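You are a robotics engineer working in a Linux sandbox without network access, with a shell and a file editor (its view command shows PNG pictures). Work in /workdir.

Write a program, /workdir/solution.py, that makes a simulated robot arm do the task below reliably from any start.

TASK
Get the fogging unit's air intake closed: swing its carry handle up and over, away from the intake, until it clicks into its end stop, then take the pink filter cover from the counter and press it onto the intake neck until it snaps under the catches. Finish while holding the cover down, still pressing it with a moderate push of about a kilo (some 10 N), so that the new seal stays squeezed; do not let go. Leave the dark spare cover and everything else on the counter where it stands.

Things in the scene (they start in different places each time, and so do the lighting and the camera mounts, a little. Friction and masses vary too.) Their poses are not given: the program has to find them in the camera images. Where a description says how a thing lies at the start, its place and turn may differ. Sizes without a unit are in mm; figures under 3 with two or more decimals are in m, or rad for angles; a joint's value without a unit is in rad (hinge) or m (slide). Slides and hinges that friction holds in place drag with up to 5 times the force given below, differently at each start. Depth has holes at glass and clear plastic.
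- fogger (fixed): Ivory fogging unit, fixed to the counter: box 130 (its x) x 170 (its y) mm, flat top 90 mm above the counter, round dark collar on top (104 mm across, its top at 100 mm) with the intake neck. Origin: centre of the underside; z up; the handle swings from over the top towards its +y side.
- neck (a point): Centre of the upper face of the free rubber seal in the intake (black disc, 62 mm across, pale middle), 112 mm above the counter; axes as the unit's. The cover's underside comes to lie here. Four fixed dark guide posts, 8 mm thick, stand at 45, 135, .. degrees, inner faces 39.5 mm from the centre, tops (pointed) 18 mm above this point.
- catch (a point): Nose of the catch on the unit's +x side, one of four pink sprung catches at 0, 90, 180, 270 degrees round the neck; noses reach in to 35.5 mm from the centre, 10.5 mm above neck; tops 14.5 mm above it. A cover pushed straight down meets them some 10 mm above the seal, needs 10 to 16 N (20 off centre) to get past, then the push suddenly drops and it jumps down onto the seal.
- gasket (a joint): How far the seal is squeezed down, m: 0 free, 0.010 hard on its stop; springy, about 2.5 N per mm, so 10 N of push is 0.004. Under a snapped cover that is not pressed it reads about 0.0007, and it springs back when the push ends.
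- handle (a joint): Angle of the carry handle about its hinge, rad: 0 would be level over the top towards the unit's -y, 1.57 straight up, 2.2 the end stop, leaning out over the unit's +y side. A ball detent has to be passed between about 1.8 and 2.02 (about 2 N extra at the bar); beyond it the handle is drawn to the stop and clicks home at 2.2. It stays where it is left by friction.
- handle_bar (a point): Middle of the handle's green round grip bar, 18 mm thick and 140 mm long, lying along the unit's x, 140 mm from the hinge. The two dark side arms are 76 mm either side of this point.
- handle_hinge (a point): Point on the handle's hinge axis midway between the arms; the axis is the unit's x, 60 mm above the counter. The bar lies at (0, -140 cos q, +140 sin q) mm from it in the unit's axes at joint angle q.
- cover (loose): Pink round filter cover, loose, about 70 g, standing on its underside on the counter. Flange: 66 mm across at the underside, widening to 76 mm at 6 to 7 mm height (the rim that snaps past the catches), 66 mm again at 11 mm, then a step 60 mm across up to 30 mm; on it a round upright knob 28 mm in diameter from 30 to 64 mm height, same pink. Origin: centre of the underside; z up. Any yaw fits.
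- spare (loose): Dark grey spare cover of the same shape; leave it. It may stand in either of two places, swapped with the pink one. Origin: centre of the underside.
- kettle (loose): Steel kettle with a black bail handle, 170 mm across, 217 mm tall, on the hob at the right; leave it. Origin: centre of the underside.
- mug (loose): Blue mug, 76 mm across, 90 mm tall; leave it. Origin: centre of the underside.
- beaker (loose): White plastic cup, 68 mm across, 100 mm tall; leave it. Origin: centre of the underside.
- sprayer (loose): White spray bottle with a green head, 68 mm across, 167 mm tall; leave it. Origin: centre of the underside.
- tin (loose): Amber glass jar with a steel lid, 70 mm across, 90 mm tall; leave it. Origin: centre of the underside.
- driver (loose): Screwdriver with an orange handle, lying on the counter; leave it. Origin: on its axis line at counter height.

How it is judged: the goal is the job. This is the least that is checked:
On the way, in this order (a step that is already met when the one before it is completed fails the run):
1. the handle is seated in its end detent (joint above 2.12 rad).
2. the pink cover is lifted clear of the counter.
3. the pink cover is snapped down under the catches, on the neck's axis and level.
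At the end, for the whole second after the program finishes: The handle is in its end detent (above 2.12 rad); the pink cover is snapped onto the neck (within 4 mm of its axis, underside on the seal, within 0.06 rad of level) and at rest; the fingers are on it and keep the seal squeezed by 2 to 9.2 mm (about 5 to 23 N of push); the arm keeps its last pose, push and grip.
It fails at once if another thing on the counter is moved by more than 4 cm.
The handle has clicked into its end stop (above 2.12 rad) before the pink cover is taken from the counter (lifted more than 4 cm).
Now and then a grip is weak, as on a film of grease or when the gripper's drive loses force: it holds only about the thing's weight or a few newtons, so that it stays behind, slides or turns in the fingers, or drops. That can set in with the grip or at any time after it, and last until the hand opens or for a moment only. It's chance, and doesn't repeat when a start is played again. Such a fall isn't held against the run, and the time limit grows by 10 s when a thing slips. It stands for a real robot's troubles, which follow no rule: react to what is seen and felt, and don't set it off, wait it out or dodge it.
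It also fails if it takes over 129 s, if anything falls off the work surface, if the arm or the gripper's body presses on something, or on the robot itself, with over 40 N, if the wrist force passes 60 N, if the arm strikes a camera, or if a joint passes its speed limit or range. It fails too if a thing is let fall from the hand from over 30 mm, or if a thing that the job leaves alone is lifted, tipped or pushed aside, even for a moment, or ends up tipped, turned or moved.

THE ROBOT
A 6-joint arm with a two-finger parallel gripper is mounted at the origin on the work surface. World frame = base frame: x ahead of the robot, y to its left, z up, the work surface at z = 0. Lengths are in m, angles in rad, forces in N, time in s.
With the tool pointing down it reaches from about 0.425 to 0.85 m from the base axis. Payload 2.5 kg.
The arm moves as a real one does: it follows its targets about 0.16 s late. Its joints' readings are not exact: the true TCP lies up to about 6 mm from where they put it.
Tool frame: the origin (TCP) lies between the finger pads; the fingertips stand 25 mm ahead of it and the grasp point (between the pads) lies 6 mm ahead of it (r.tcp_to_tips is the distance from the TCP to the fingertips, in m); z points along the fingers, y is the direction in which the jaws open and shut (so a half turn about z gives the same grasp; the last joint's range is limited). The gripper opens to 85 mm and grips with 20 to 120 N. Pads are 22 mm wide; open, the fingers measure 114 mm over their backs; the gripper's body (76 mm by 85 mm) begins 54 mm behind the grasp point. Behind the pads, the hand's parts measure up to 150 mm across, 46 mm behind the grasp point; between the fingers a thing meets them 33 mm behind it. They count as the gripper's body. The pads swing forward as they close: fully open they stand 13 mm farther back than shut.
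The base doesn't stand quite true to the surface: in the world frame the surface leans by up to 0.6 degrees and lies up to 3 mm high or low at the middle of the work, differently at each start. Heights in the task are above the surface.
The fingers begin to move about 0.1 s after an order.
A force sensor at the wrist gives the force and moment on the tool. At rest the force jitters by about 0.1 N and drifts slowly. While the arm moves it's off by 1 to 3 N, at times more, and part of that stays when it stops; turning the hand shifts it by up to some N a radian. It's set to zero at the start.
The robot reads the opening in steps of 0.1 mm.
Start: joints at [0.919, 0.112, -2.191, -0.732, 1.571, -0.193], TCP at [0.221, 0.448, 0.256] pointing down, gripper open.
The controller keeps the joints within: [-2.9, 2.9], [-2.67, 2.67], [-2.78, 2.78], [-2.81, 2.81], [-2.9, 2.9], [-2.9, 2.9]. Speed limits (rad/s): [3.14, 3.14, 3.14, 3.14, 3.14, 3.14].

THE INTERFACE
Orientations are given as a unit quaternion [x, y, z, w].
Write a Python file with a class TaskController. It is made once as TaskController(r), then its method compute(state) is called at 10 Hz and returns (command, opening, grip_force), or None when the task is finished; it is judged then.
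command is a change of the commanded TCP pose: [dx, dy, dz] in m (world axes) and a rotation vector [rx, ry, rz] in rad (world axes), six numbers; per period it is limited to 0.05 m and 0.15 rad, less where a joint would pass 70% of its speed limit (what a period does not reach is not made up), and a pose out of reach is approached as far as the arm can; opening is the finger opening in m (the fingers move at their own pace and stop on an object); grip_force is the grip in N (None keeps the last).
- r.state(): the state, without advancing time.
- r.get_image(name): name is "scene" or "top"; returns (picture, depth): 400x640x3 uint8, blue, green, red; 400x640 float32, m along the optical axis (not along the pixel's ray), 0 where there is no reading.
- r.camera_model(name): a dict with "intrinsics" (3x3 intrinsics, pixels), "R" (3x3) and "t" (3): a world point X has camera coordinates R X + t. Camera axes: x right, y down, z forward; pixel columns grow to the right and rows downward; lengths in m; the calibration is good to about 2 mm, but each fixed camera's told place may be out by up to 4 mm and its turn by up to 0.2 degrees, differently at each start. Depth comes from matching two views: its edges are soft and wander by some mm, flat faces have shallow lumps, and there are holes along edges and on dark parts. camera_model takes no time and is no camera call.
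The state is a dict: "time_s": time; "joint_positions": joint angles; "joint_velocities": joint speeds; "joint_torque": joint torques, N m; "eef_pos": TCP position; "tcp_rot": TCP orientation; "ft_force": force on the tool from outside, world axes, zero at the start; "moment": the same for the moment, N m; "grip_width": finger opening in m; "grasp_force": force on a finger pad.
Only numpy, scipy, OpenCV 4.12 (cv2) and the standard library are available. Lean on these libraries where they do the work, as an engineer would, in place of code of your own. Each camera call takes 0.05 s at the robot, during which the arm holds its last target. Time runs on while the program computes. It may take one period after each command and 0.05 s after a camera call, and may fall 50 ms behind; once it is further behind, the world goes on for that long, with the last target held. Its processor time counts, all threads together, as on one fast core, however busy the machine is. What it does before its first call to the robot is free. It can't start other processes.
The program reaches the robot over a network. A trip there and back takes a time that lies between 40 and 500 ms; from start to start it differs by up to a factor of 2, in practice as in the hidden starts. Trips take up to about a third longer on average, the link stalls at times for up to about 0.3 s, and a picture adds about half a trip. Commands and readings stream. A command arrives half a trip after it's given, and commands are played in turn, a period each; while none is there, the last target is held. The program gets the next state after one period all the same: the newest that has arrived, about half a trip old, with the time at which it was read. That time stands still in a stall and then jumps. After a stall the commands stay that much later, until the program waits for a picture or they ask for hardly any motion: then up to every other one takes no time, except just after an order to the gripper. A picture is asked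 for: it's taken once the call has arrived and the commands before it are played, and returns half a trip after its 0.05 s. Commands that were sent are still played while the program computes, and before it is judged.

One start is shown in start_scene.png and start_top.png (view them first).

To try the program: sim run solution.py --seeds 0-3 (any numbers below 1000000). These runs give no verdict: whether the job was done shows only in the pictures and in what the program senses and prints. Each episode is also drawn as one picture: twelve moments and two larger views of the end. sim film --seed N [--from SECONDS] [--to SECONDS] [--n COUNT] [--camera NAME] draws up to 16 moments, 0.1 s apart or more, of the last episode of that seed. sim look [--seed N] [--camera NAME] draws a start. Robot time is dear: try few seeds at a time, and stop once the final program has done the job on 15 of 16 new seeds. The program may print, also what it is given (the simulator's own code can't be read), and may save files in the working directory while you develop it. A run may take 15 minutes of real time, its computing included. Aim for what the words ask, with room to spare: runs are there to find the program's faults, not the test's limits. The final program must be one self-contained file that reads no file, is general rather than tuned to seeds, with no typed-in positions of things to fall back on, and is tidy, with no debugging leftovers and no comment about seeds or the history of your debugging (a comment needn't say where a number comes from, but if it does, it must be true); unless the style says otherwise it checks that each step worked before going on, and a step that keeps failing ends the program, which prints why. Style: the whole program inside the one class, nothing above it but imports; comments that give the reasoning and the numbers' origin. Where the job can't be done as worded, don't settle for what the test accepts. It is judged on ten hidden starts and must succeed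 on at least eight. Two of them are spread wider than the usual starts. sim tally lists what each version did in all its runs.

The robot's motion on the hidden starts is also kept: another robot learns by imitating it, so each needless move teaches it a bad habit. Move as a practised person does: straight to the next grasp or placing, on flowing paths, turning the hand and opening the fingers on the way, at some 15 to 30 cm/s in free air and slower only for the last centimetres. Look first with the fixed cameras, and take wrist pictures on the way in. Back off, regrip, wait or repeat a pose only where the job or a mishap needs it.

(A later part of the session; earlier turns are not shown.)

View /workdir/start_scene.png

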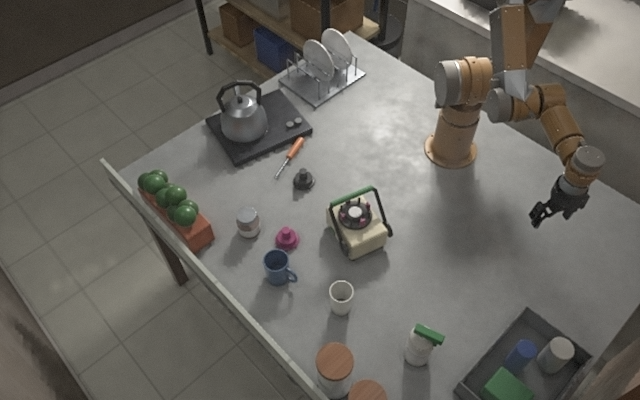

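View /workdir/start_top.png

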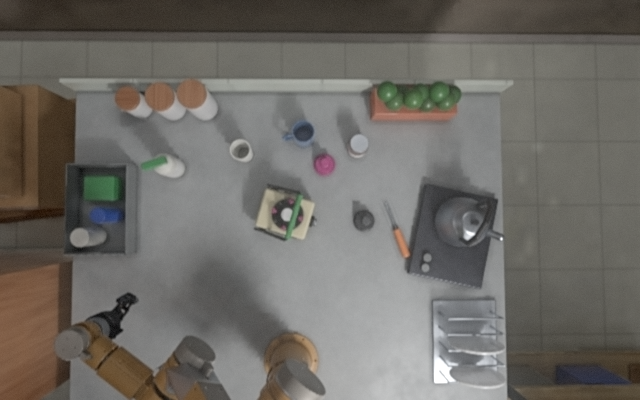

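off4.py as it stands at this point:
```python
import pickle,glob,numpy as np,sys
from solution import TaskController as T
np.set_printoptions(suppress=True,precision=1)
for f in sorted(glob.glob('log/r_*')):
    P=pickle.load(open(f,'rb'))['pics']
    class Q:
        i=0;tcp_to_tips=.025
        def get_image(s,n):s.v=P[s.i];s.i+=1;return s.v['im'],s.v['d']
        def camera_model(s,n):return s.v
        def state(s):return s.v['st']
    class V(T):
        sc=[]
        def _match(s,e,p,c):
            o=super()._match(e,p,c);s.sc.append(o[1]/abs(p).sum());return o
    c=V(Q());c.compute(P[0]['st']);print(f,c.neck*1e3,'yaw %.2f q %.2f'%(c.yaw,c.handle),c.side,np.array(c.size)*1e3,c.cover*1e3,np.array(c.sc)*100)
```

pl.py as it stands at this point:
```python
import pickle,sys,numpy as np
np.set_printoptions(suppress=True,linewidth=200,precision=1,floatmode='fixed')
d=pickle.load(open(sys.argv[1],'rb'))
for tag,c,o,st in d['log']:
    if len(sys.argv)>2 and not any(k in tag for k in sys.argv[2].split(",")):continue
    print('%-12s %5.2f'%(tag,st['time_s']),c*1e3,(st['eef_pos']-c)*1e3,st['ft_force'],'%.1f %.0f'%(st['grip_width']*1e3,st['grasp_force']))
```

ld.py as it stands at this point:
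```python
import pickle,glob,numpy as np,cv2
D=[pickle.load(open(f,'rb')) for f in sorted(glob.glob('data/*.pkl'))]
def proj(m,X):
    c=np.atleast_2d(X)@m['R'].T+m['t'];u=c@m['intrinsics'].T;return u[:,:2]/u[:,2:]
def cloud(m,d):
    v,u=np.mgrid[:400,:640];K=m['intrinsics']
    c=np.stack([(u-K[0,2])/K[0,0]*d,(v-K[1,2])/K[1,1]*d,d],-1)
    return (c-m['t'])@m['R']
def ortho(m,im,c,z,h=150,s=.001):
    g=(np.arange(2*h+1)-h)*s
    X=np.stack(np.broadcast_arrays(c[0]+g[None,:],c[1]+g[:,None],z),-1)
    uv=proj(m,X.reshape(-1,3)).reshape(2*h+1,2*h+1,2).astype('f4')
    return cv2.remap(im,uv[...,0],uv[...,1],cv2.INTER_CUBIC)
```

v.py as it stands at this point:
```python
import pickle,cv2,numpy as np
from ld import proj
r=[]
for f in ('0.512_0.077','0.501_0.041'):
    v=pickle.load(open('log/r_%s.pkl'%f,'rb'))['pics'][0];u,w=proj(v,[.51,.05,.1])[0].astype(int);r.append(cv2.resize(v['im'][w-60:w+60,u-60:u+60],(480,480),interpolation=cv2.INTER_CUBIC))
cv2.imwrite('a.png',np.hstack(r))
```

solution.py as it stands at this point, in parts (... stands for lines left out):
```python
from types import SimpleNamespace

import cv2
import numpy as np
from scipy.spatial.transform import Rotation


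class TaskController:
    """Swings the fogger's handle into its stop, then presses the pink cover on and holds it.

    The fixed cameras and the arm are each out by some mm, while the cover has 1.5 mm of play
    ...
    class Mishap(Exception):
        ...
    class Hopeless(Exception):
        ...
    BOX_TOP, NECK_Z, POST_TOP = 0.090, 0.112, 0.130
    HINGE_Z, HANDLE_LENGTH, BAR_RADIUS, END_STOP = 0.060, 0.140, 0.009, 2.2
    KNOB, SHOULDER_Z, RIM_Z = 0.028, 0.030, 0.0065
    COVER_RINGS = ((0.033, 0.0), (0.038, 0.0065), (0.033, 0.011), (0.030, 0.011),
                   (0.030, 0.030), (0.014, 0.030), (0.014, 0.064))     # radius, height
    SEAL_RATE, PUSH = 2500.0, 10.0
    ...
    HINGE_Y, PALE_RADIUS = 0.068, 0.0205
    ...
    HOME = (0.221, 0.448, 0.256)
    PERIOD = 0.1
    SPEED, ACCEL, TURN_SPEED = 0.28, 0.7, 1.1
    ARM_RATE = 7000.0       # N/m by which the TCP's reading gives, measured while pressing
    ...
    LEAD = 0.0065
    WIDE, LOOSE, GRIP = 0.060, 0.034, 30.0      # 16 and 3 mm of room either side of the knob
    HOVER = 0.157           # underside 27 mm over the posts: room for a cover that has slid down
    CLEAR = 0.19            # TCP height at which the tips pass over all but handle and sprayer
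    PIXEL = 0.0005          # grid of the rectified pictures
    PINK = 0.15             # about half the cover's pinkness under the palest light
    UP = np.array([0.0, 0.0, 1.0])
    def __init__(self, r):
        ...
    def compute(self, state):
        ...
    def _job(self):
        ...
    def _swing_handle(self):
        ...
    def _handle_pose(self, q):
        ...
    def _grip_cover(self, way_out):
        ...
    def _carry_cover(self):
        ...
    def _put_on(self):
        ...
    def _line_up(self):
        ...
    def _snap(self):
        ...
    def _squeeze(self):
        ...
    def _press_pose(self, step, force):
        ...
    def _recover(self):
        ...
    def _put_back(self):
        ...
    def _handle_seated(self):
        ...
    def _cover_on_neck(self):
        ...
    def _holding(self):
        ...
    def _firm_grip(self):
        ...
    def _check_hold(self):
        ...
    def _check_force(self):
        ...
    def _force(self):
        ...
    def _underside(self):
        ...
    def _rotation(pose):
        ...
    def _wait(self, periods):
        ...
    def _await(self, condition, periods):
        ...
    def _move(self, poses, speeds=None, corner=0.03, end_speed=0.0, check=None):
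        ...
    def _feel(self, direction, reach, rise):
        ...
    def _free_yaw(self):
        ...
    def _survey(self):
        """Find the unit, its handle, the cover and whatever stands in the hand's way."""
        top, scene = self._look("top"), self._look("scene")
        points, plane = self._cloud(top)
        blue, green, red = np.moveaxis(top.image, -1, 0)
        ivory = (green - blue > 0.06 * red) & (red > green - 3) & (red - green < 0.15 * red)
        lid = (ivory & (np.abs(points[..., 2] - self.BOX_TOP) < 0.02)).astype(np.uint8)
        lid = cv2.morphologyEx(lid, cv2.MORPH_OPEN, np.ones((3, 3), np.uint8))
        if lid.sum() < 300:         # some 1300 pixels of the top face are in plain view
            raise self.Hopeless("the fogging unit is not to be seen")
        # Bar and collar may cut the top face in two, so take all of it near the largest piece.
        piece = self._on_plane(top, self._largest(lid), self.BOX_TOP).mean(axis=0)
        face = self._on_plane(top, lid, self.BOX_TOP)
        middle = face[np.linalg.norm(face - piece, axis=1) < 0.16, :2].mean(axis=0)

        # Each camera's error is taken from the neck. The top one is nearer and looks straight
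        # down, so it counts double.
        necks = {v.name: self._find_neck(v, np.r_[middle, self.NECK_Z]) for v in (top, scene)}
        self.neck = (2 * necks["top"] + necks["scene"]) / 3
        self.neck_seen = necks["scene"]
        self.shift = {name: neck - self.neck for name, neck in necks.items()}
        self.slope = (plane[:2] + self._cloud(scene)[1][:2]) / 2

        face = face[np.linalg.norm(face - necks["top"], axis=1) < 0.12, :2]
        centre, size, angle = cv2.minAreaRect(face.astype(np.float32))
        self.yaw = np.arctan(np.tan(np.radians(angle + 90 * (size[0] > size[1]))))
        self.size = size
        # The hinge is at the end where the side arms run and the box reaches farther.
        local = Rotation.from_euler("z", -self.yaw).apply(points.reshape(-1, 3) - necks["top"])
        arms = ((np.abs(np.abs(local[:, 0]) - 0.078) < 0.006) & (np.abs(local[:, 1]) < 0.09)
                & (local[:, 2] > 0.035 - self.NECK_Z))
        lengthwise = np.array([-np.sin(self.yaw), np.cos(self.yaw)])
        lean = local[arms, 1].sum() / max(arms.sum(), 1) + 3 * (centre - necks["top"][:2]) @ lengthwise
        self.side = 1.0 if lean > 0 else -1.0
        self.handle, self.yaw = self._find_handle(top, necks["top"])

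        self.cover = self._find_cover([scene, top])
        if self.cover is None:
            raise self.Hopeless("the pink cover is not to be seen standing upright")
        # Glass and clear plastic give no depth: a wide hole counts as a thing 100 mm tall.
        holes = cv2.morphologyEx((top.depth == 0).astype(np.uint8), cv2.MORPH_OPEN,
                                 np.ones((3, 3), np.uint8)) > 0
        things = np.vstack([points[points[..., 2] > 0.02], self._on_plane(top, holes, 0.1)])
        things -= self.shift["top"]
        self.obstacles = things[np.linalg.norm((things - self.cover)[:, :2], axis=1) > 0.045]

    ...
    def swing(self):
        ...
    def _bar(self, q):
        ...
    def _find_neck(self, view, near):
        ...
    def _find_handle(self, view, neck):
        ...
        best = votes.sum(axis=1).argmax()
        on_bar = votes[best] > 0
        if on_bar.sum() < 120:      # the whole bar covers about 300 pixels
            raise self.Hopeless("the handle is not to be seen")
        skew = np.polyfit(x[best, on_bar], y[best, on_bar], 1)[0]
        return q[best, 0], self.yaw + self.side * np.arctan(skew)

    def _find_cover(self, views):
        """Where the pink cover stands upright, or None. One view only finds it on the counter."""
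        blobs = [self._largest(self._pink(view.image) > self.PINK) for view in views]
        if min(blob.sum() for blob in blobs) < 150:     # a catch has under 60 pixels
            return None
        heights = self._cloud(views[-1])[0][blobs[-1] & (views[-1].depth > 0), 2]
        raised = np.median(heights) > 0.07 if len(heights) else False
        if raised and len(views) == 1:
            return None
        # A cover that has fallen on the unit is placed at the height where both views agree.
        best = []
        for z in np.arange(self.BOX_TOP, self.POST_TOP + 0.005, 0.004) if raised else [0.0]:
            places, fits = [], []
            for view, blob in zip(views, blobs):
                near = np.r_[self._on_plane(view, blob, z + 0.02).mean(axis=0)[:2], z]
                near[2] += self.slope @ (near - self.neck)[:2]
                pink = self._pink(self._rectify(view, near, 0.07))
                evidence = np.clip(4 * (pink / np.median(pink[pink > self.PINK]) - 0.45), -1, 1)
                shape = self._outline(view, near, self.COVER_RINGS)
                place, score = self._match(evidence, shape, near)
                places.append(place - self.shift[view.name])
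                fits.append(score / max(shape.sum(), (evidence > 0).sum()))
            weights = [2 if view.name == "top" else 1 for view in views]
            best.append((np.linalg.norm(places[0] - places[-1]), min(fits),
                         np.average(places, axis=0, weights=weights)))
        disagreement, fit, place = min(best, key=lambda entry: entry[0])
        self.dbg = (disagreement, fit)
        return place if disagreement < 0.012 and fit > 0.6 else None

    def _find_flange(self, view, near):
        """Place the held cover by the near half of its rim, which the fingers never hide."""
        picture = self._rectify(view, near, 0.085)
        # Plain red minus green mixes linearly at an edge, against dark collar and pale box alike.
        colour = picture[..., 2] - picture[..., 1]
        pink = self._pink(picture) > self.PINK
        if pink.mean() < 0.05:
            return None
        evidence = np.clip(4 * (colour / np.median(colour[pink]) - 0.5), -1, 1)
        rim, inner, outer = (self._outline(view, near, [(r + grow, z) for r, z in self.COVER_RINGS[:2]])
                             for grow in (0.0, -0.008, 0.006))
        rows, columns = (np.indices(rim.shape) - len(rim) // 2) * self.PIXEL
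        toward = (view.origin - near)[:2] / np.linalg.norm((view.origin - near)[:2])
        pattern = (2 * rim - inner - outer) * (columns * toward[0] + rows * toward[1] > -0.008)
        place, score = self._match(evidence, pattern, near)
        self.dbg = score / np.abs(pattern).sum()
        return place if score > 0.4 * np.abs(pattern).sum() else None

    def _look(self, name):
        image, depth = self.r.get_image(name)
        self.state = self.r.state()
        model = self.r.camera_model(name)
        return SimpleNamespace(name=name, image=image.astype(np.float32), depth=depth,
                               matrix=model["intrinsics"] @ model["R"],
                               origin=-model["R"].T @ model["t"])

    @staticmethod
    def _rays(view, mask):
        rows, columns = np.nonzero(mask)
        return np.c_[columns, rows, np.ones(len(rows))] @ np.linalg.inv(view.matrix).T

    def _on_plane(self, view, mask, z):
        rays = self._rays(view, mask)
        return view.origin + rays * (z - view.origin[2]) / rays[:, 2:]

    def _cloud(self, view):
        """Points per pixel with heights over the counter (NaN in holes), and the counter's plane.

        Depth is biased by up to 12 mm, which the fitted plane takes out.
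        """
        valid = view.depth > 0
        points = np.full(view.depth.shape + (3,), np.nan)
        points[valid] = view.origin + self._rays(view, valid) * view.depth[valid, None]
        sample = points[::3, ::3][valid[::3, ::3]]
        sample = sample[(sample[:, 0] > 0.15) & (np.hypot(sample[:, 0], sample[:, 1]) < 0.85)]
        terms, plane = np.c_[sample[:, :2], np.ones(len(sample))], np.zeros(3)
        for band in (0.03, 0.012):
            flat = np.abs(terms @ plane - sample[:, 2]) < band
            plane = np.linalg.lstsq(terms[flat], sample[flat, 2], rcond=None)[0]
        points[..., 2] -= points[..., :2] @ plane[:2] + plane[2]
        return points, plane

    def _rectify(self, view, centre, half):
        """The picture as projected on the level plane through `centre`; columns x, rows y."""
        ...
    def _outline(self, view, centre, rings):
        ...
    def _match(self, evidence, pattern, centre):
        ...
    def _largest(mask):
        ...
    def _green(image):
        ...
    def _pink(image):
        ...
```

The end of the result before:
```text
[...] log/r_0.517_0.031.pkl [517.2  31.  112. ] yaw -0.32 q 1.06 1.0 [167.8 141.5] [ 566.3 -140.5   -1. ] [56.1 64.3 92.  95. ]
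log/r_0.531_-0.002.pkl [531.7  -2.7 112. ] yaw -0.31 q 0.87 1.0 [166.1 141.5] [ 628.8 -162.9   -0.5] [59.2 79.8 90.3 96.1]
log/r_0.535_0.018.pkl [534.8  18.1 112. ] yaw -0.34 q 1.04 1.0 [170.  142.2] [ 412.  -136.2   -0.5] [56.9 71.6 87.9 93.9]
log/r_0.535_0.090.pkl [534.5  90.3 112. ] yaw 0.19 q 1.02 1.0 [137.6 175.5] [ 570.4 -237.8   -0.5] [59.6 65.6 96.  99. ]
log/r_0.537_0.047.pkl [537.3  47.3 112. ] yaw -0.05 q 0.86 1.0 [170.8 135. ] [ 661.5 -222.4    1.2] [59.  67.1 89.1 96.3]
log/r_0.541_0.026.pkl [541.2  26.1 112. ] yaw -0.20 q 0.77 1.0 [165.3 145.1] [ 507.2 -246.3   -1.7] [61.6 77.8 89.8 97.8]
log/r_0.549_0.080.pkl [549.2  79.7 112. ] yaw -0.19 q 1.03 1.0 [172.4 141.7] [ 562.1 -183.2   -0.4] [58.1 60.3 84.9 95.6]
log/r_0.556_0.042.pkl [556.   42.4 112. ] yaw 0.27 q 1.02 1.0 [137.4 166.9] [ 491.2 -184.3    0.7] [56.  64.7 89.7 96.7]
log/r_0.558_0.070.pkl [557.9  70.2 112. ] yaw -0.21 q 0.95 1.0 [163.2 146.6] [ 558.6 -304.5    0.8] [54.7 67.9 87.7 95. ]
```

```bash
cd /workdir; cat ed0.py - > ed.py <<'E'
between('''        face = face[np.linalg.norm(face - necks''','''        self.handle, self.yaw = self._find_handle(top''','''        # The bar is the largest green thing over the unit, and gives the unit's x axis.
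        over = np.linalg.norm(points[..., :2] - necks["top"][:2], axis=-1) < 0.2
        bar = self._green(top.image) & over & (points[..., 2] > self.NECK_Z)
        bar &= self._largest(cv2.dilate(bar.astype(np.uint8), np.ones((5, 5), np.uint8)))
        if bar.sum() < 60:
            raise self.Hopeless("the handle is not to be seen")
        line = cv2.fitLine(points[bar][:, :2].astype(np.float32), cv2.DIST_L2, 0, 0.01, 0.01)
        self.yaw = np.arctan(np.tan(np.arctan2(line[1, 0], line[0, 0], dtype=float)))

        # The hinge is at the end where the side arms run and the box reaches 16 mm farther.
        to_unit = Rotation.from_euler("z", -self.yaw)
        x, y, z = to_unit.apply(points[over] - necks["top"]).T
        arms = y[(np.abs(np.abs(x) - 0.078) < 0.006) & (np.abs(y) < 0.09) & (z > 0.035 - self.NECK_Z)]
        x, y, _ = to_unit.apply(face - necks["top"]).T
        ends = np.percentile(y[(np.abs(x) < 0.065) & (np.abs(y) < 0.11)], [1, 99])
        self.side = 1.0 if arms.sum() / max(len(arms), 1) + 2 * ends.sum() > 0 else -1.0
        self.size = (arms.mean(), ends.sum(), self.yaw/10)
''')
open('solution.py','w').write(s)
E
python3 ed.py; python3 off4.py; sed -i '/self.size = /d' solution.py
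```

```text
log/r_0.501_0.041.pkl [500.4  40.  112. ] yaw -0.32 q 0.80 1.0 [ 30.7  14.1 -31.7] [ 391.9 -173.2    0.8] [58.5 79.2 83.3 91.3]
log/r_0.512_0.077.pkl [511.8  76.2 112. ] yaw 0.03 q 0.79 1.0 [24.6 11.2  2.7] [ 526.2 -254.2   -1.9] [59.9 68.6 92.1 95.2]
log/r_0.516_0.050.pkl [515.7  50.1 112. ] yaw -0.29 q 1.03 1.0 [ 31.8  15.4 -29.4] [ 567.  -153.1   -1.6] [55.6 62.3 94.9 97.1]
log/r_0.517_0.031.pkl [517.2  31.  112. ] yaw -0.32 q 1.06 1.0 [ 44.1  11.3 -31.1] [ 566.3 -140.5   -1. ] [56.1 64.3 92.  95. ]
log/r_0.531_-0.002.pkl [531.7  -2.7 112. ] yaw -0.30 q 0.87 1.0 [ 30.7  19.2 -28.1] [ 628.8 -162.9   -0.5] [59.2 79.8 90.3 96.1]
log/r_0.535_0.018.pkl [534.8  18.1 112. ] yaw -0.34 q 1.04 1.0 [ 49.3  11.6 -34.6] [ 412.  -136.2   -0.5] [56.9 71.6 87.9 93.9]
log/r_0.535_0.090.pkl [534.5  90.3 112. ] yaw 0.21 q 1.02 1.0 [37.1 14.5 21. ] [ 570.4 -237.8   -0.5] [59.6 65.6 96.  99. ]
log/r_0.537_0.047.pkl [537.3  47.3 112. ] yaw -0.05 q 0.86 1.0 [31.6 15.1 -4.3] [ 661.5 -222.4    1.2] [59.  67.1 89.1 96.3]
log/r_0.541_0.026.pkl [541.2  26.1 112. ] yaw -0.20 q 0.77 1.0 [ 27.   15.3 -19.3] [ 507.2 -246.3   -1.7] [61.6 77.8 89.8 97.8]
log/r_0.549_0.080.pkl [549.2  79.7 112. ] yaw -0.18 q 1.03 1.0 [ 40.5  16.6 -15. ] [ 562.1 -183.2   -0.4] [58.1 60.3 84.9 95.6]
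log/r_0.556_0.042.pkl [556.   42.4 112. ] yaw 0.26 q 1.02 1.0 [33.9 20.5 24.6] [ 491.2 -184.3    0.7] [56.  64.7 89.7 96.7]
log/r_0.558_0.070.pkl [557.9  70.2 112. ] yaw -0.22 q 0.95 1.0 [ 46.1  14.8 -21. ] [ 558.6 -304.5    0.8] [54.7 67.9 87.7 95. ]
```

```bash
cd /workdir; cat solution.py wrap.py > dev.py; sim run dev.py --seeds 10-11; python3 - <<'E'
import pickle,numpy as np
np.set_printoptions(suppress=True,precision=2)
for f in ('0.535_0.018','0.500_0.040'):
  try:
    L=pickle.load(open('log/r_%s.pkl'%f,'rb'))['log'];J=np.array([l[3]['joint_positions'] for l in L]);print(J.min(0),J.max(0))
  except Exception as e:print(e)
E
cat > inj.py <<'E'

_C=TaskController
class TaskController(_C):
    n=0
    def compute(s,st):
        o=super().compute(st)
        if o and s.tag().startswith('carry') and s.n<99:
            far=np.linalg.norm((s.pose[:3]-s.neck)[:2]);trig={0:.3,1:.2,2:.09,3:.02}[int(s.neck[1]*1e3+.5)//10%4]
            if s.n or (far<trig and s.pose[2]>.13):
                if not s.n:print('inject at',far,s.pose[2],st['time_s'])
                s.n+=1
                if s.n<4:return o[0],.034,o[2]
        return o
    def _find_cover(s,v):
        s.dbg=None;o=super()._find_cover(v);print('find',len(v),o if o is None else o*1e3,s.dbg);return o
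E
cat solution.py wrap.py inj.py > devi.py; sim run devi.py --seeds 5-8
```

```text
seed 10: ran (20.07 s, 0.16 s of it while the program computed)
  peaks (forces smoothed over 0.04 s; joint_speed as a share of its limit): {'wrist_N': 14.65, 'joint_speed': 0.27}
  printed:
    neck [511.8  76.2 112. ] shift [0.3 3.  0. ] yaw 0.03 q 0.79 cover [ 526.2 -254.2   -1.9] [ 0.  88.7] lag 0.675
    feel [-0.   0.8 -0.6] 4.1 t 6.7
    feel [-0. -0. -1.] 5.9 t 11.1
    handle 2.200 grasp shift [3.5 5.5] yaw 0.03 fit 0.67
    sag 0.0 hover corr [1.5 2. ] fit 0.63 rest [ 0.5 -0.5  0.1] t 14.7
    18.5 s: cover snapped on and held down with 9.9 N, 4.7 mm into the seal.
    final xy - centre [1.4 0.4] F [-3.7 -0.9  9.9] tilt [0.2 0. ]
    log/r_0.512_0.076.pkl
seed 11: ran (23.88 s, 0.21 s of it while the program computed)
  peaks (forces smoothed over 0.04 s; joint_speed as a share of its limit): {'wrist_N': 24.62, 'joint_speed': 0.47}
  printed:
    neck [500.4  40.  112. ] shift [3.  0.3 0. ] yaw -0.32 q 0.80 cover [ 391.9 -173.2    0.8] [ 0.1 83.3] lag 0.95
    feel [ 0.3  0.8 -0.6] 11.5 t 8.5
    feel [-0. -0. -1.] 13.5 t 14.2
    handle 2.210 grasp shift [ 4. -0.] yaw -0.32 fit 0.68
    sag 0.0 hover corr [4.5 0.5] fit 0.61 rest [-0.3 -0.3 -0.1] t 17.8
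    22.2 s: cover snapped on and held down with 9.0 N, 2.7 mm into the seal.
    final xy - centre [ 1.8 -0. ] F [-3.1  0.8  9. ] tilt [ 0.2 -0.1]
    log/r_0.500_0.040.pkl
seed 10 drawn, picture: /workdir/pics/film_22_10.png
seed 11 drawn, picture: /workdir/pics/film_22_11.png
2 run
[-0.54  0.07 -2.55 -1.75  1.56 -0.2 ] [ 0.92  0.79 -1.86 -0.71  1.82  0.49]
[-0.64  0.05 -2.57 -1.8   1.56 -0.32] [ 0.92  0.82 -1.96 -0.73  1.92  0.52]
seed 5: ran (25.82 s, 0.17 s of it while the program computed)
  peaks (forces smoothed over 0.04 s; joint_speed as a share of its limit): {'wrist_N': 19.18, 'joint_speed': 0.26}
  printed:
    find 2 [ 567.  -153.1   -1.6] (np.float64(0.002688753785513046), np.float64(0.8908911549888586))
    neck [515.7  50.1 112. ] shift [-0.7 -3.   0. ] yaw -0.29 q 1.03 cover [ 567.  -153.1   -1.6] [ 0.3 89.1] lag 0.7917
    feel [ 0.2  0.8 -0.6] 11.2 t 7.3
    feel [-0. -0. -1.] 8.7 t 11.5
    handle 2.205 grasp shift [3.5 2.5] yaw -0.29 fit 0.72
    inject at 0.19809974098271585 0.20873890652000918 12.75
    13.6 s: the cover slipped out of the fingers.
    find 1 [ 579.2 -164.3   -1.7] (np.float64(0.0), np.float64(0.9011742916704025))
    feel [-0. -0. -1.] 8.6 t 17.6
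    handle 2.205 grasp shift [3.  2.5] yaw -0.29 fit 0.72
    sag 0.0 hover corr [1.5 2.5] fit 0.57 rest [ 0.6 -0.7  0.4] t 20.6
    24.3 s: cover snapped on and held down with 10.2 N, 4.5 mm into the seal.
    final xy - centre [1.4 0.6] F [-4.   1.5 10.2] tilt [ 0.1 -0. ]
    log/r_0.516_0.050.pkl
seed 6: ran (25.48 s, 0.23 s of it while the program computed)
  peaks (forces smoothed over 0.04 s; joint_speed as a share of its limit): {'wrist_N': 16.81, 'joint_speed': 0.26}
  printed:
    find 2 [ 562.1 -183.2   -0.4] (np.float64(0.0018732491746991464), np.float32(0.84949416))
    neck [549.2  79.7 112. ] shift [2.3 0.  0. ] yaw -0.18 q 1.03 cover [ 562.1 -183.2   -0.4] [ 0.2 84.9] lag 0.625
    feel [ 0.1  0.8 -0.6] 8.7 t 6.9
    feel [-0. -0. -1.] 6.2 t 11.1
    handle 2.210 grasp shift [3.5 1. ] yaw -0.18 fit 0.69
    inject at 0.2632399810808645 0.13844102365088365 12.1833
    13.1 s: the cover slipped out of the fingers.
    find 1 [ 569.  -187.5   -0.5] (np.float64(0.0), np.float32(0.86756474))
    feel [-0. -0. -1.] 6.1 t 16.7
    handle 2.210 grasp shift [2.  1.5] yaw -0.18 fit 0.70
    sag 0.0 hover corr [2.  1.5] fit 0.62 rest [ 0.4 -0.6  0.4] t 20.0
    23.9 s: cover snapped on and held down with 9.1 N, 3.7 mm into the seal.
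    final xy - centre [1.4 0.4] F [-3.3 -0.8  9.1] tilt [0.2 0. ]
    log/r_0.549_0.080.pkl
seed 7: ran (47.63 s, 1.78 s of it while the program computed)
  peaks (forces smoothed over 0.04 s; joint_speed as a share of its limit): {'wrist_N': 37.83, 'joint_speed': 0.26}
  printed:
    find 2 [ 566.3 -140.5   -1. ] (np.float64(0.0010811091105322795), np.float64(0.9016653421430573))
    neck [517.2  31.  112. ] shift [-5.7  1.7  0. ] yaw -0.32 q 1.06 cover [ 566.3 -140.5   -1. ] [ 0.1 90.2] lag 0.8417
    feel [ 0.3  0.8 -0.6] 9.1 t 7.3
    feel [-0. -0. -1.] 6.8 t 11.3
    handle 2.200 grasp shift [3.5 2. ] yaw -0.45 fit 0.69
    inject at 0.013818573982738839 0.21863326740150732 13.575
    14.4 s: the cover slipped out of the fingers.
    find 1 None None
    find 2 [517.6  23.  122. ] (np.float64(0.004454795113002484), np.float64(0.7255105967915787))
    feel [-0. -0. -1.] -7.8 t 20.0
    21.2 s: the knob is not gripped firmly.
    find 1 None None
    find 2 [516.4  23.  122. ] (np.float64(0.005600523866287717), np.float64(0.7201327988781316))
    feel [-0. -0. -1.] -7.4 t 27.1
    28.3 s: the knob is not gripped firmly.
    find 1 None None
    find 2 [517.6  21.8 122. ] (np.float64(0.003929951993028055), np.float64(0.7263709103739087))
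    feel [-0. -0. -1.] -9.8 t 34.2
    35.4 s: the knob is not gripped firmly.
    find 1 None None
    find 2 [517.3  21.5 121.9] (np.float64(0.004326940239630182), np.float64(0.7264636217599808))
    feel [-0. -0. -1.] -6.5 t 41.1
    42.3 s: the knob is not gripped firmly.
    find 1 None None
    find 2 [516.8  21.8 122. ] (np.float64(0.0047273186315709695), np.float64(0.7174702537349698))
    Giving up: five tries failed, the last because the knob is not gripped firmly.
    log/r_0.517_0.031.pkl
seed 8: ran (27.77 s, 0.2 s of it while the program computed)
  peaks (forces smoothed over 0.04 s; joint_speed as a share of its limit): {'wrist_N': 21.42, 'joint_speed': 0.32}
  printed:
    find 2 [ 491.2 -184.3    0.7] (np.float64(0.0004082311062563681), np.float32(0.8971473))
    neck [556.   42.4 112. ] shift [3.3 1.3 0. ] yaw 0.26 q 1.02 cover [ 491.2 -184.3    0.7] [ 0.  89.7] lag 0.8667
    feel [-0.2  0.8 -0.6] 12.5 t 7.9
    feel [-0. -0. -1.] 9.8 t 12.6
    handle 2.215 grasp shift [ 5. -1.] yaw 0.26 fit 0.68
    inject at 0.2357955172677589 0.1359705465367927 13.8333
    14.8 s: the cover slipped out of the fingers.
    find 1 [ 501.  -189.8    0.7] (np.float64(0.0), np.float64(0.9050613831834973))
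    feel [-0. -0. -1.] 9.7 t 19.0
    handle 2.215 grasp shift [ 3.5 -1. ] yaw 0.26 fit 0.70
    sag 0.0 hover corr [3.5 2. ] fit 0.59 rest [-0.1 -0.6 -0. ] t 22.3
    26.0 s: cover snapped on and held down with 9.3 N, 2.9 mm into the seal.
    final xy - centre [1.2 0.4] F [-3.5  0.2  9.3] tilt [ 0.2 -0. ]
    log/r_0.556_0.042.pkl
seed 5 drawn, picture: /workdir/pics/film_26_5.png
seed 6 drawn, picture: /workdir/pics/film_26_6.png
seed 7 drawn, picture: /workdir/pics/film_26_7.png
seed 8 drawn, picture: /workdir/pics/film_26_8.png
4 run
```

```bash
cd /workdir; python3 pl.py log/r_0.517_0.031.pkl | awk '$2>18.8 && $2<22'; cat > v.py <<'E'
import pickle,cv2,numpy as np,sys
from ld import proj
r=[]
P=pickle.load(open(sys.argv[1],'rb'))['pics'];c=[float(x) for x in sys.argv[1][6:-4].split('_')]+[.13]
for v in P[3:11]:
    u,w=proj(v,c)[0].astype(int);r.append(cv2.resize(v['im'][w-40:w+40,u-40:u+40],(400,400),interpolation=cv2.INTER_CUBIC))
r+=[r[0]*0]*(8-len(r))
cv2.imwrite('a.png',np.vstack([np.hstack(r[:4]),np.hstack(r[4:])]))
E
python3 v.py log/r_0.517_0.031.pkl
```

View /workdir/a.png

```text
grip_.move   18.85 [512.8  74.1 251.9] [-37.1 133.4  16.3] [ 2.0 -1.0  2.6] 60.0 0
grip_.move   18.95 [515.8  48.6 245.2] [-30.6 135.4  20.2] [-1.1 -0.7  1.8] 60.0 0
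grip_.move   19.02 [517.2  30.5 234.6] [-26.1 137.2  29.0] [ 1.3 -0.2 -1.3] 60.0 0
grip_.move   19.14 [517.6  23.2 221.2] [-16.7 112.6  38.8] [ 2.5 -2.6 -1.0] 60.0 0
grip_.move   19.24 [517.6  23.0 204.9] [-10.3  86.7  52.1] [ 0.3 -1.7  0.3] 60.0 0
grip_.move   19.32 [517.6  23.0 193.5] [-5.9 64.8 60.8] [ 0.5 -2.3 -0.3] 60.0 0
grip_.move   19.42 [517.6  23.0 189.0] [-2.1 41.1 60.6] [-0.9 -3.1  0.1] 60.0 0
grip_.feel.feel 19.48 [517.6  23.0 188.1] [-0.4 26.2 56.3] [-1.2 -2.3 -0.8] 60.0 0
grip_.feel.feel 19.65 [517.6  23.0 187.4] [ 1.6  5.7 42.7] [-0.0 -2.3  0.8] 60.0 0
grip_.feel.feel 19.72 [517.6  23.0 186.9] [ 1.8  2.4 34.4] [ 0.5 -2.0  0.6] 60.0 0
grip_.feel.feel 19.85 [517.6  23.0 186.6] [ 1.1  0.3 15.4] [ 0.3 -0.4 -0.4] 60.0 0
grip_.feel.feel 19.91 [517.6  23.0 186.3] [ 1.3  0.8 10.2] [-0.4  2.6  8.3] 60.0 5
grip_        20.04 [517.6  23.0 196.8] [6.6 3.5 0.0] [-1.6 10.0 26.5] 49.5 13
grip_.wait   20.13 [517.6  23.0 196.8] [9.7 3.0 2.6] [ 2.1  9.3 35.4] 35.8 17
grip_.await  20.24 [517.6  23.0 196.8] [10.3  2.6  2.7] [ 1.5  7.2 34.7] 34.2 16
grip_.await  20.80 [517.6  23.0 196.8] [8.6 3.7 8.8] [ 7.2 10.5 23.7] 6.4 28
grip_.await  20.94 [517.6  23.0 196.8] [8.6 3.6 8.8] [ 6.7 10.1 23.7] 6.3 28
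grip_.await  21.04 [517.6  23.0 196.8] [8.6 3.6 8.8] [ 6.5 10.2 23.8] 6.3 28
grip_.await  21.13 [517.6  23.0 196.8] [8.6 3.6 8.8] [ 6.5 10.3 23.8] 6.3 28
recov.wait   21.23 [517.6  23.0 196.8] [8.6 3.6 8.8] [ 6.6 10.0 23.8] 6.3 28
recov.wait   21.34 [517.6  23.0 196.8] [8.6 3.6 8.8] [ 6.4 10.2 24.0] 6.3 28
recov.move   21.44 [517.6  23.0 199.9] [8.6 3.6 5.7] [ 6.6 10.3 23.8] 6.3 28
recov.move   21.99 [517.6  23.0 209.4] [  2.0   0.0 -11.0] [-0.4 -1.0  0.3] 56.9 0
```

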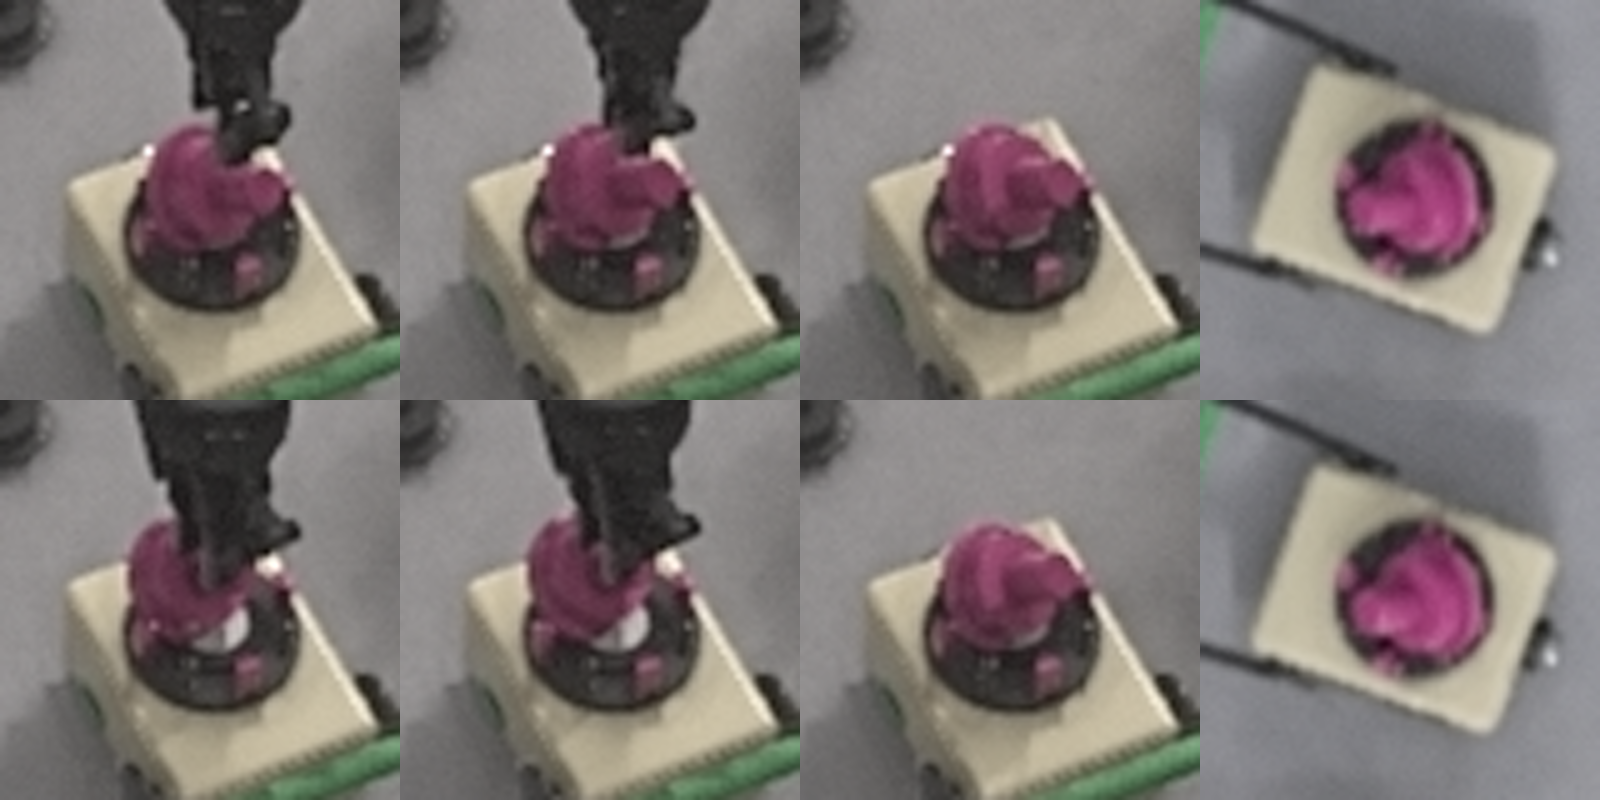

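```bash
cd /workdir; cp solution.py v1.py; cat ed0.py - > ed.py <<'E'
rep("from scipy.spatial","from scipy.optimize import minimize\nfrom scipy.spatial")
between("    def _find_cover","    def _find_flange",'''    def _find_cover(self, views):
        """Where the pink cover stands upright on the counter, or None."""
        places = []
        for view in views:
            blob = self._largest(self._pink(view.image) > self.PINK)
            heights = view.points[blob & (view.depth > 0), 2]
            if len(heights) < 150 or np.median(heights) > 0.06:     # only a catch, or on the unit
                return None
            near = np.r_[self._on_plane(view, blob, 0.02).mean(axis=0)[:2], 0.0]
            near[2] = self.slope @ (near - self.neck)[:2]
            evidence = self._pink_evidence(self._rectify(view, near, 0.07))
            shape = self._outline(view, near, self.COVER_RINGS)
            place, score = self._match(evidence, shape, near)
            self.dbg = (0, score / max(shape.sum(), (evidence > 0).sum()))
            if score < 0.76 * max(shape.sum(), (evidence > 0).sum()):   # upright gives 0.83 to 0.99
                return None
            places.append(place - self.shift[view.name])
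        return np.average(places, axis=0, weights=[2 if v.name == "top" else 1 for v in views])

    def _find_fallen(self, views):
        """Origin and axis of a cover lying any way, from its silhouette in both cameras."""
        targets, normal, right = [], 0.0, 0.0
        quarters = self.yaw + np.arange(4) * np.pi / 2
        catches = self.neck + np.c_[0.042 * np.cos(quarters), 0.042 * np.sin(quarters), [0.01] * 4]
        for view in views:
            blob = self._largest(self._pink(view.image) > self.PINK)
            if blob.sum() < 150:
                raise self.Hopeless("the pink cover is not to be seen")
            eye = view.origin - self.shift[view.name]
            ray = self._rays(view, blob).mean(axis=0)
            across = np.eye(3) - np.outer(ray, ray) / (ray @ ray)
            normal, right = normal + across, right + across @ eye
            # A 64 pixel patch round the blob, enlarged four times.
            u, v = np.argwhere(blob).mean(axis=0)[::-1]
            zoom = np.array([[4, 0, 128 - 4 * u], [0, 4, 128 - 4 * v], [0, 0, 1]])
            evidence = self._pink_evidence(cv2.warpPerspective(view.image, zoom, (256, 256)))
            camera = zoom @ view.matrix
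            for x, y, w in (catches - eye) @ camera.T:      # pink too, so they prove nothing
                cv2.circle(evidence, (round(x / w), round(y / w)), 14, 0.0, -1)
            targets.append((eye, camera, evidence))
        middle = np.linalg.solve(normal, right)             # where the two rays pass closest

        angles = np.linspace(0.0, 2 * np.pi, 20, endpoint=False)
        rings = np.array([np.c_[r * np.cos(angles), r * np.sin(angles), np.full(20, z)]
                          for r, z in self.COVER_RINGS])

        def frame(p):       # p: shift in cm and lean in rad, about the silhouette's middle
            lean = Rotation.from_rotvec([p[3], p[4], 0.0]).as_matrix()
            return middle + 0.01 * p[:3] - 0.022 * lean[:, 2], lean

        def misfit(p):
            origin, lean = frame(p)
            total = 0.0
            for eye, camera, evidence in targets:
                pixels = (rings @ lean.T + origin - eye) @ camera.T
                pixels = np.round(16 * pixels[..., :2] / pixels[..., 2:]).astype(np.int32)
                mask = np.zeros(evidence.shape, np.uint8)
                for part in (pixels[:3], pixels[3:5], pixels[5:]):      # flange, step, knob
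                    cv2.fillConvexPoly(mask, cv2.convexHull(part.reshape(-1, 2)), 1, cv2.LINE_8, 4)
                total -= cv2.mean(evidence, mask)[0] * cv2.countNonZero(mask)
            return total / sum(np.maximum(evidence, 0).sum() for _, _, evidence in targets[:0]) if 0 else total

        leans = np.arange(-2.0, 2.1, 0.4)
        starts = sorted((np.array([0, 0, 0, a, b]) for a in leans for b in leans
                         if np.hypot(a, b) < 2.3), key=misfit)[:4]
        best = min((minimize(misfit, p, method="Nelder-Mead",
                             options={"initial_simplex": p + 0.3 * np.eye(6, 5), "maxfev": 150})
                    for p in starts), key=lambda result: result.fun)
        self.dbg = -best.fun / sum(np.maximum(evidence, 0).sum() for _, _, evidence in targets)
        origin, lean = frame(best.x)
        return origin, lean[:, 2]

    def _pink_evidence(self, picture):
        """+1 on the cover, -1 off it, changing at about half of its own pinkness."""
        pink = self._pink(picture)
        return np.clip(4 * (pink / np.median(pink[pink > self.PINK]) - 0.45), -1, 1)

''')
rep("return total / sum(np.maximum(evidence, 0).sum() for _, _, evidence in targets[:0]) if 0 else total","return total")
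rep("heights = view.points[blob & (view.depth > 0), 2]","heights = self._cloud(view)[0][blob & (view.depth > 0), 2]")
open('solution.py','w').write(s)
E
python3 ed.py; cat > off5.py <<'E'
import pickle,glob,numpy as np,sys,time
from solution import TaskController as T
np.set_printoptions(suppress=True,precision=2)
for f in sys.argv[1:]:
    P=pickle.load(open(f,'rb'))['pics']
    class Q:
        i=0;tcp_to_tips=.025
        def get_image(s,n):s.v=P[s.i];s.i+=1;return s.v['im'],s.v['d']
        def camera_model(s,n):return s.v
        def state(s):return s.v['st']
    q=Q();c=T(q);c.compute(P[0]['st']);q.i=0;V=[c._look(v['name']) for v in P]
    for i,v in enumerate(V):
        if v.name=='top':
            t=time.process_time();o,a=c._find_fallen([V[i-1] if i else V[1],v]);print(f,i,(o-(c.neck if i else c.cover))*1e3,a,'tilt %.0f'%np.degrees(np.arccos(a[2])),'%.2f'%c.dbg,'t %.2f'%(time.process_time()-t))
E
OMP_NUM_THREADS=1 python3 off5.py log/r_*
```

```text
log/r_0.500_0.040.pkl 0 [-0.61 -0.54 -2.75] [ 0.   -0.01  1.  ] tilt 1 0.99 t 0.11
log/r_0.501_0.041.pkl 0 [-0.61 -0.54 -2.75] [ 0.   -0.01  1.  ] tilt 1 0.99 t 0.11
log/r_0.501_0.041.pkl 4 [-108.8  -213.81 -114.19] [-0.02 -0.01  1.  ] tilt 1 0.99 t 0.11
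log/r_0.501_0.041.pkl 7 [-108.86 -213.85 -114.18] [-0.02 -0.01  1.  ] tilt 1 1.00 t 0.10
log/r_0.501_0.041.pkl 10 [-108.7  -213.9  -113.72] [-0.02  0.01  1.  ] tilt 1 0.99 t 0.10
log/r_0.501_0.041.pkl 13 [-108.76 -213.87 -114.12] [-0.01 -0.    1.  ] tilt 1 0.99 t 0.09
log/r_0.501_0.041.pkl 16 [-108.58 -213.74 -112.93] [-0. -0.  1.] tilt 0 0.99 t 0.10
log/r_0.512_0.076.pkl 0 [-0.26 -0.25 -2.19] [-0.03 -0.02  1.  ] tilt 2 0.99 t 0.11
log/r_0.512_0.077.pkl 0 [-0.26 -0.25 -2.19] [-0.03 -0.02  1.  ] tilt 2 0.99 t 0.12
log/r_0.512_0.077.pkl 4 [  14.61 -330.32 -114.02] [-0.    0.01  1.  ] tilt 1 0.99 t 0.11
log/r_0.512_0.077.pkl 7 [  14.12 -330.68 -115.09] [-0.01  0.    1.  ] tilt 0 0.99 t 0.11
log/r_0.512_0.077.pkl 10 [  13.71 -330.18 -112.75] [0.02 0.02 1.  ] tilt 2 0.99 t 0.11
log/r_0.512_0.077.pkl 13 [  14.31 -329.93 -110.06] [0.05 0.04 1.  ] tilt 4 0.99 t 0.11
log/r_0.512_0.077.pkl 16 [  13.87 -330.95 -114.81] [-0.01  0.01  1.  ] tilt 1 0.99 t 0.11
log/r_0.516_0.050.pkl 0 [ 0.24 -0.63 -2.68] [-0.03 -0.05  1.  ] tilt 3 0.97 t 0.11
log/r_0.517_0.031.pkl 0 [-0.38 -0.06  2.33] [0.01 0.04 1.  ] tilt 2 0.99 t 0.11
log/r_0.517_0.031.pkl 6 [-1.39 -6.11  6.48] [ 0.14 -0.2   0.97] tilt 14 0.91 t 0.10
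log/r_0.517_0.031.pkl 10 [  1.06 -20.13  10.94] [-0.13  0.7   0.7 ] tilt 45 0.89 t 0.12
log/r_0.517_0.031.pkl 14 [-2.02 -7.51  6.07] [ 0.16 -0.2   0.97] tilt 15 0.90 t 0.11
log/r_0.517_0.031.pkl 18 [  1.95 -20.32  12.54] [-0.15  0.68  0.72] tilt 44 0.89 t 0.10
log/r_0.517_0.031.pkl 22 [  1.61 -18.07  12.94] [-0.12  0.64  0.76] tilt 41 0.89 t 0.10
log/r_0.531_-0.002.pkl 0 [-0.07 -0.01 -0.17] [0.02 0.01 1.  ] tilt 1 0.99 t 0.11
log/r_0.535_0.018.pkl 0 [ 0.05  0.17 -0.18] [-0.02 -0.01  1.  ] tilt 1 0.99 t 0.12
log/r_0.535_0.090.pkl 0 [-0.46 -0.98 -0.9 ] [-0.01  0.04  1.  ] tilt 2 0.96 t 0.11
log/r_0.537_0.047.pkl 0 [-0.21 -1.23 -3.03] [-0.04  0.04  1.  ] tilt 3 0.99 t 0.11
log/r_0.541_0.026.pkl 0 [-1.27 -2.01 -5.52] [0. 0. 1.] tilt 0 0.97 t 0.10
log/r_0.549_0.080.pkl 0 [ 0.23 -1.15 -5.54] [-0.05 -0.04  1.  ] tilt 3 0.98 t 0.09
log/r_0.556_0.042.pkl 0 [-0.18 -0.17  1.34] [0.04 0.04 1.  ] tilt 3 0.99 t 0.10
log/r_0.558_0.070.pkl 0 [-0.45 -1.42 -2.74] [0.01 0.03 1.  ] tilt 2 0.99 t 0.10
```

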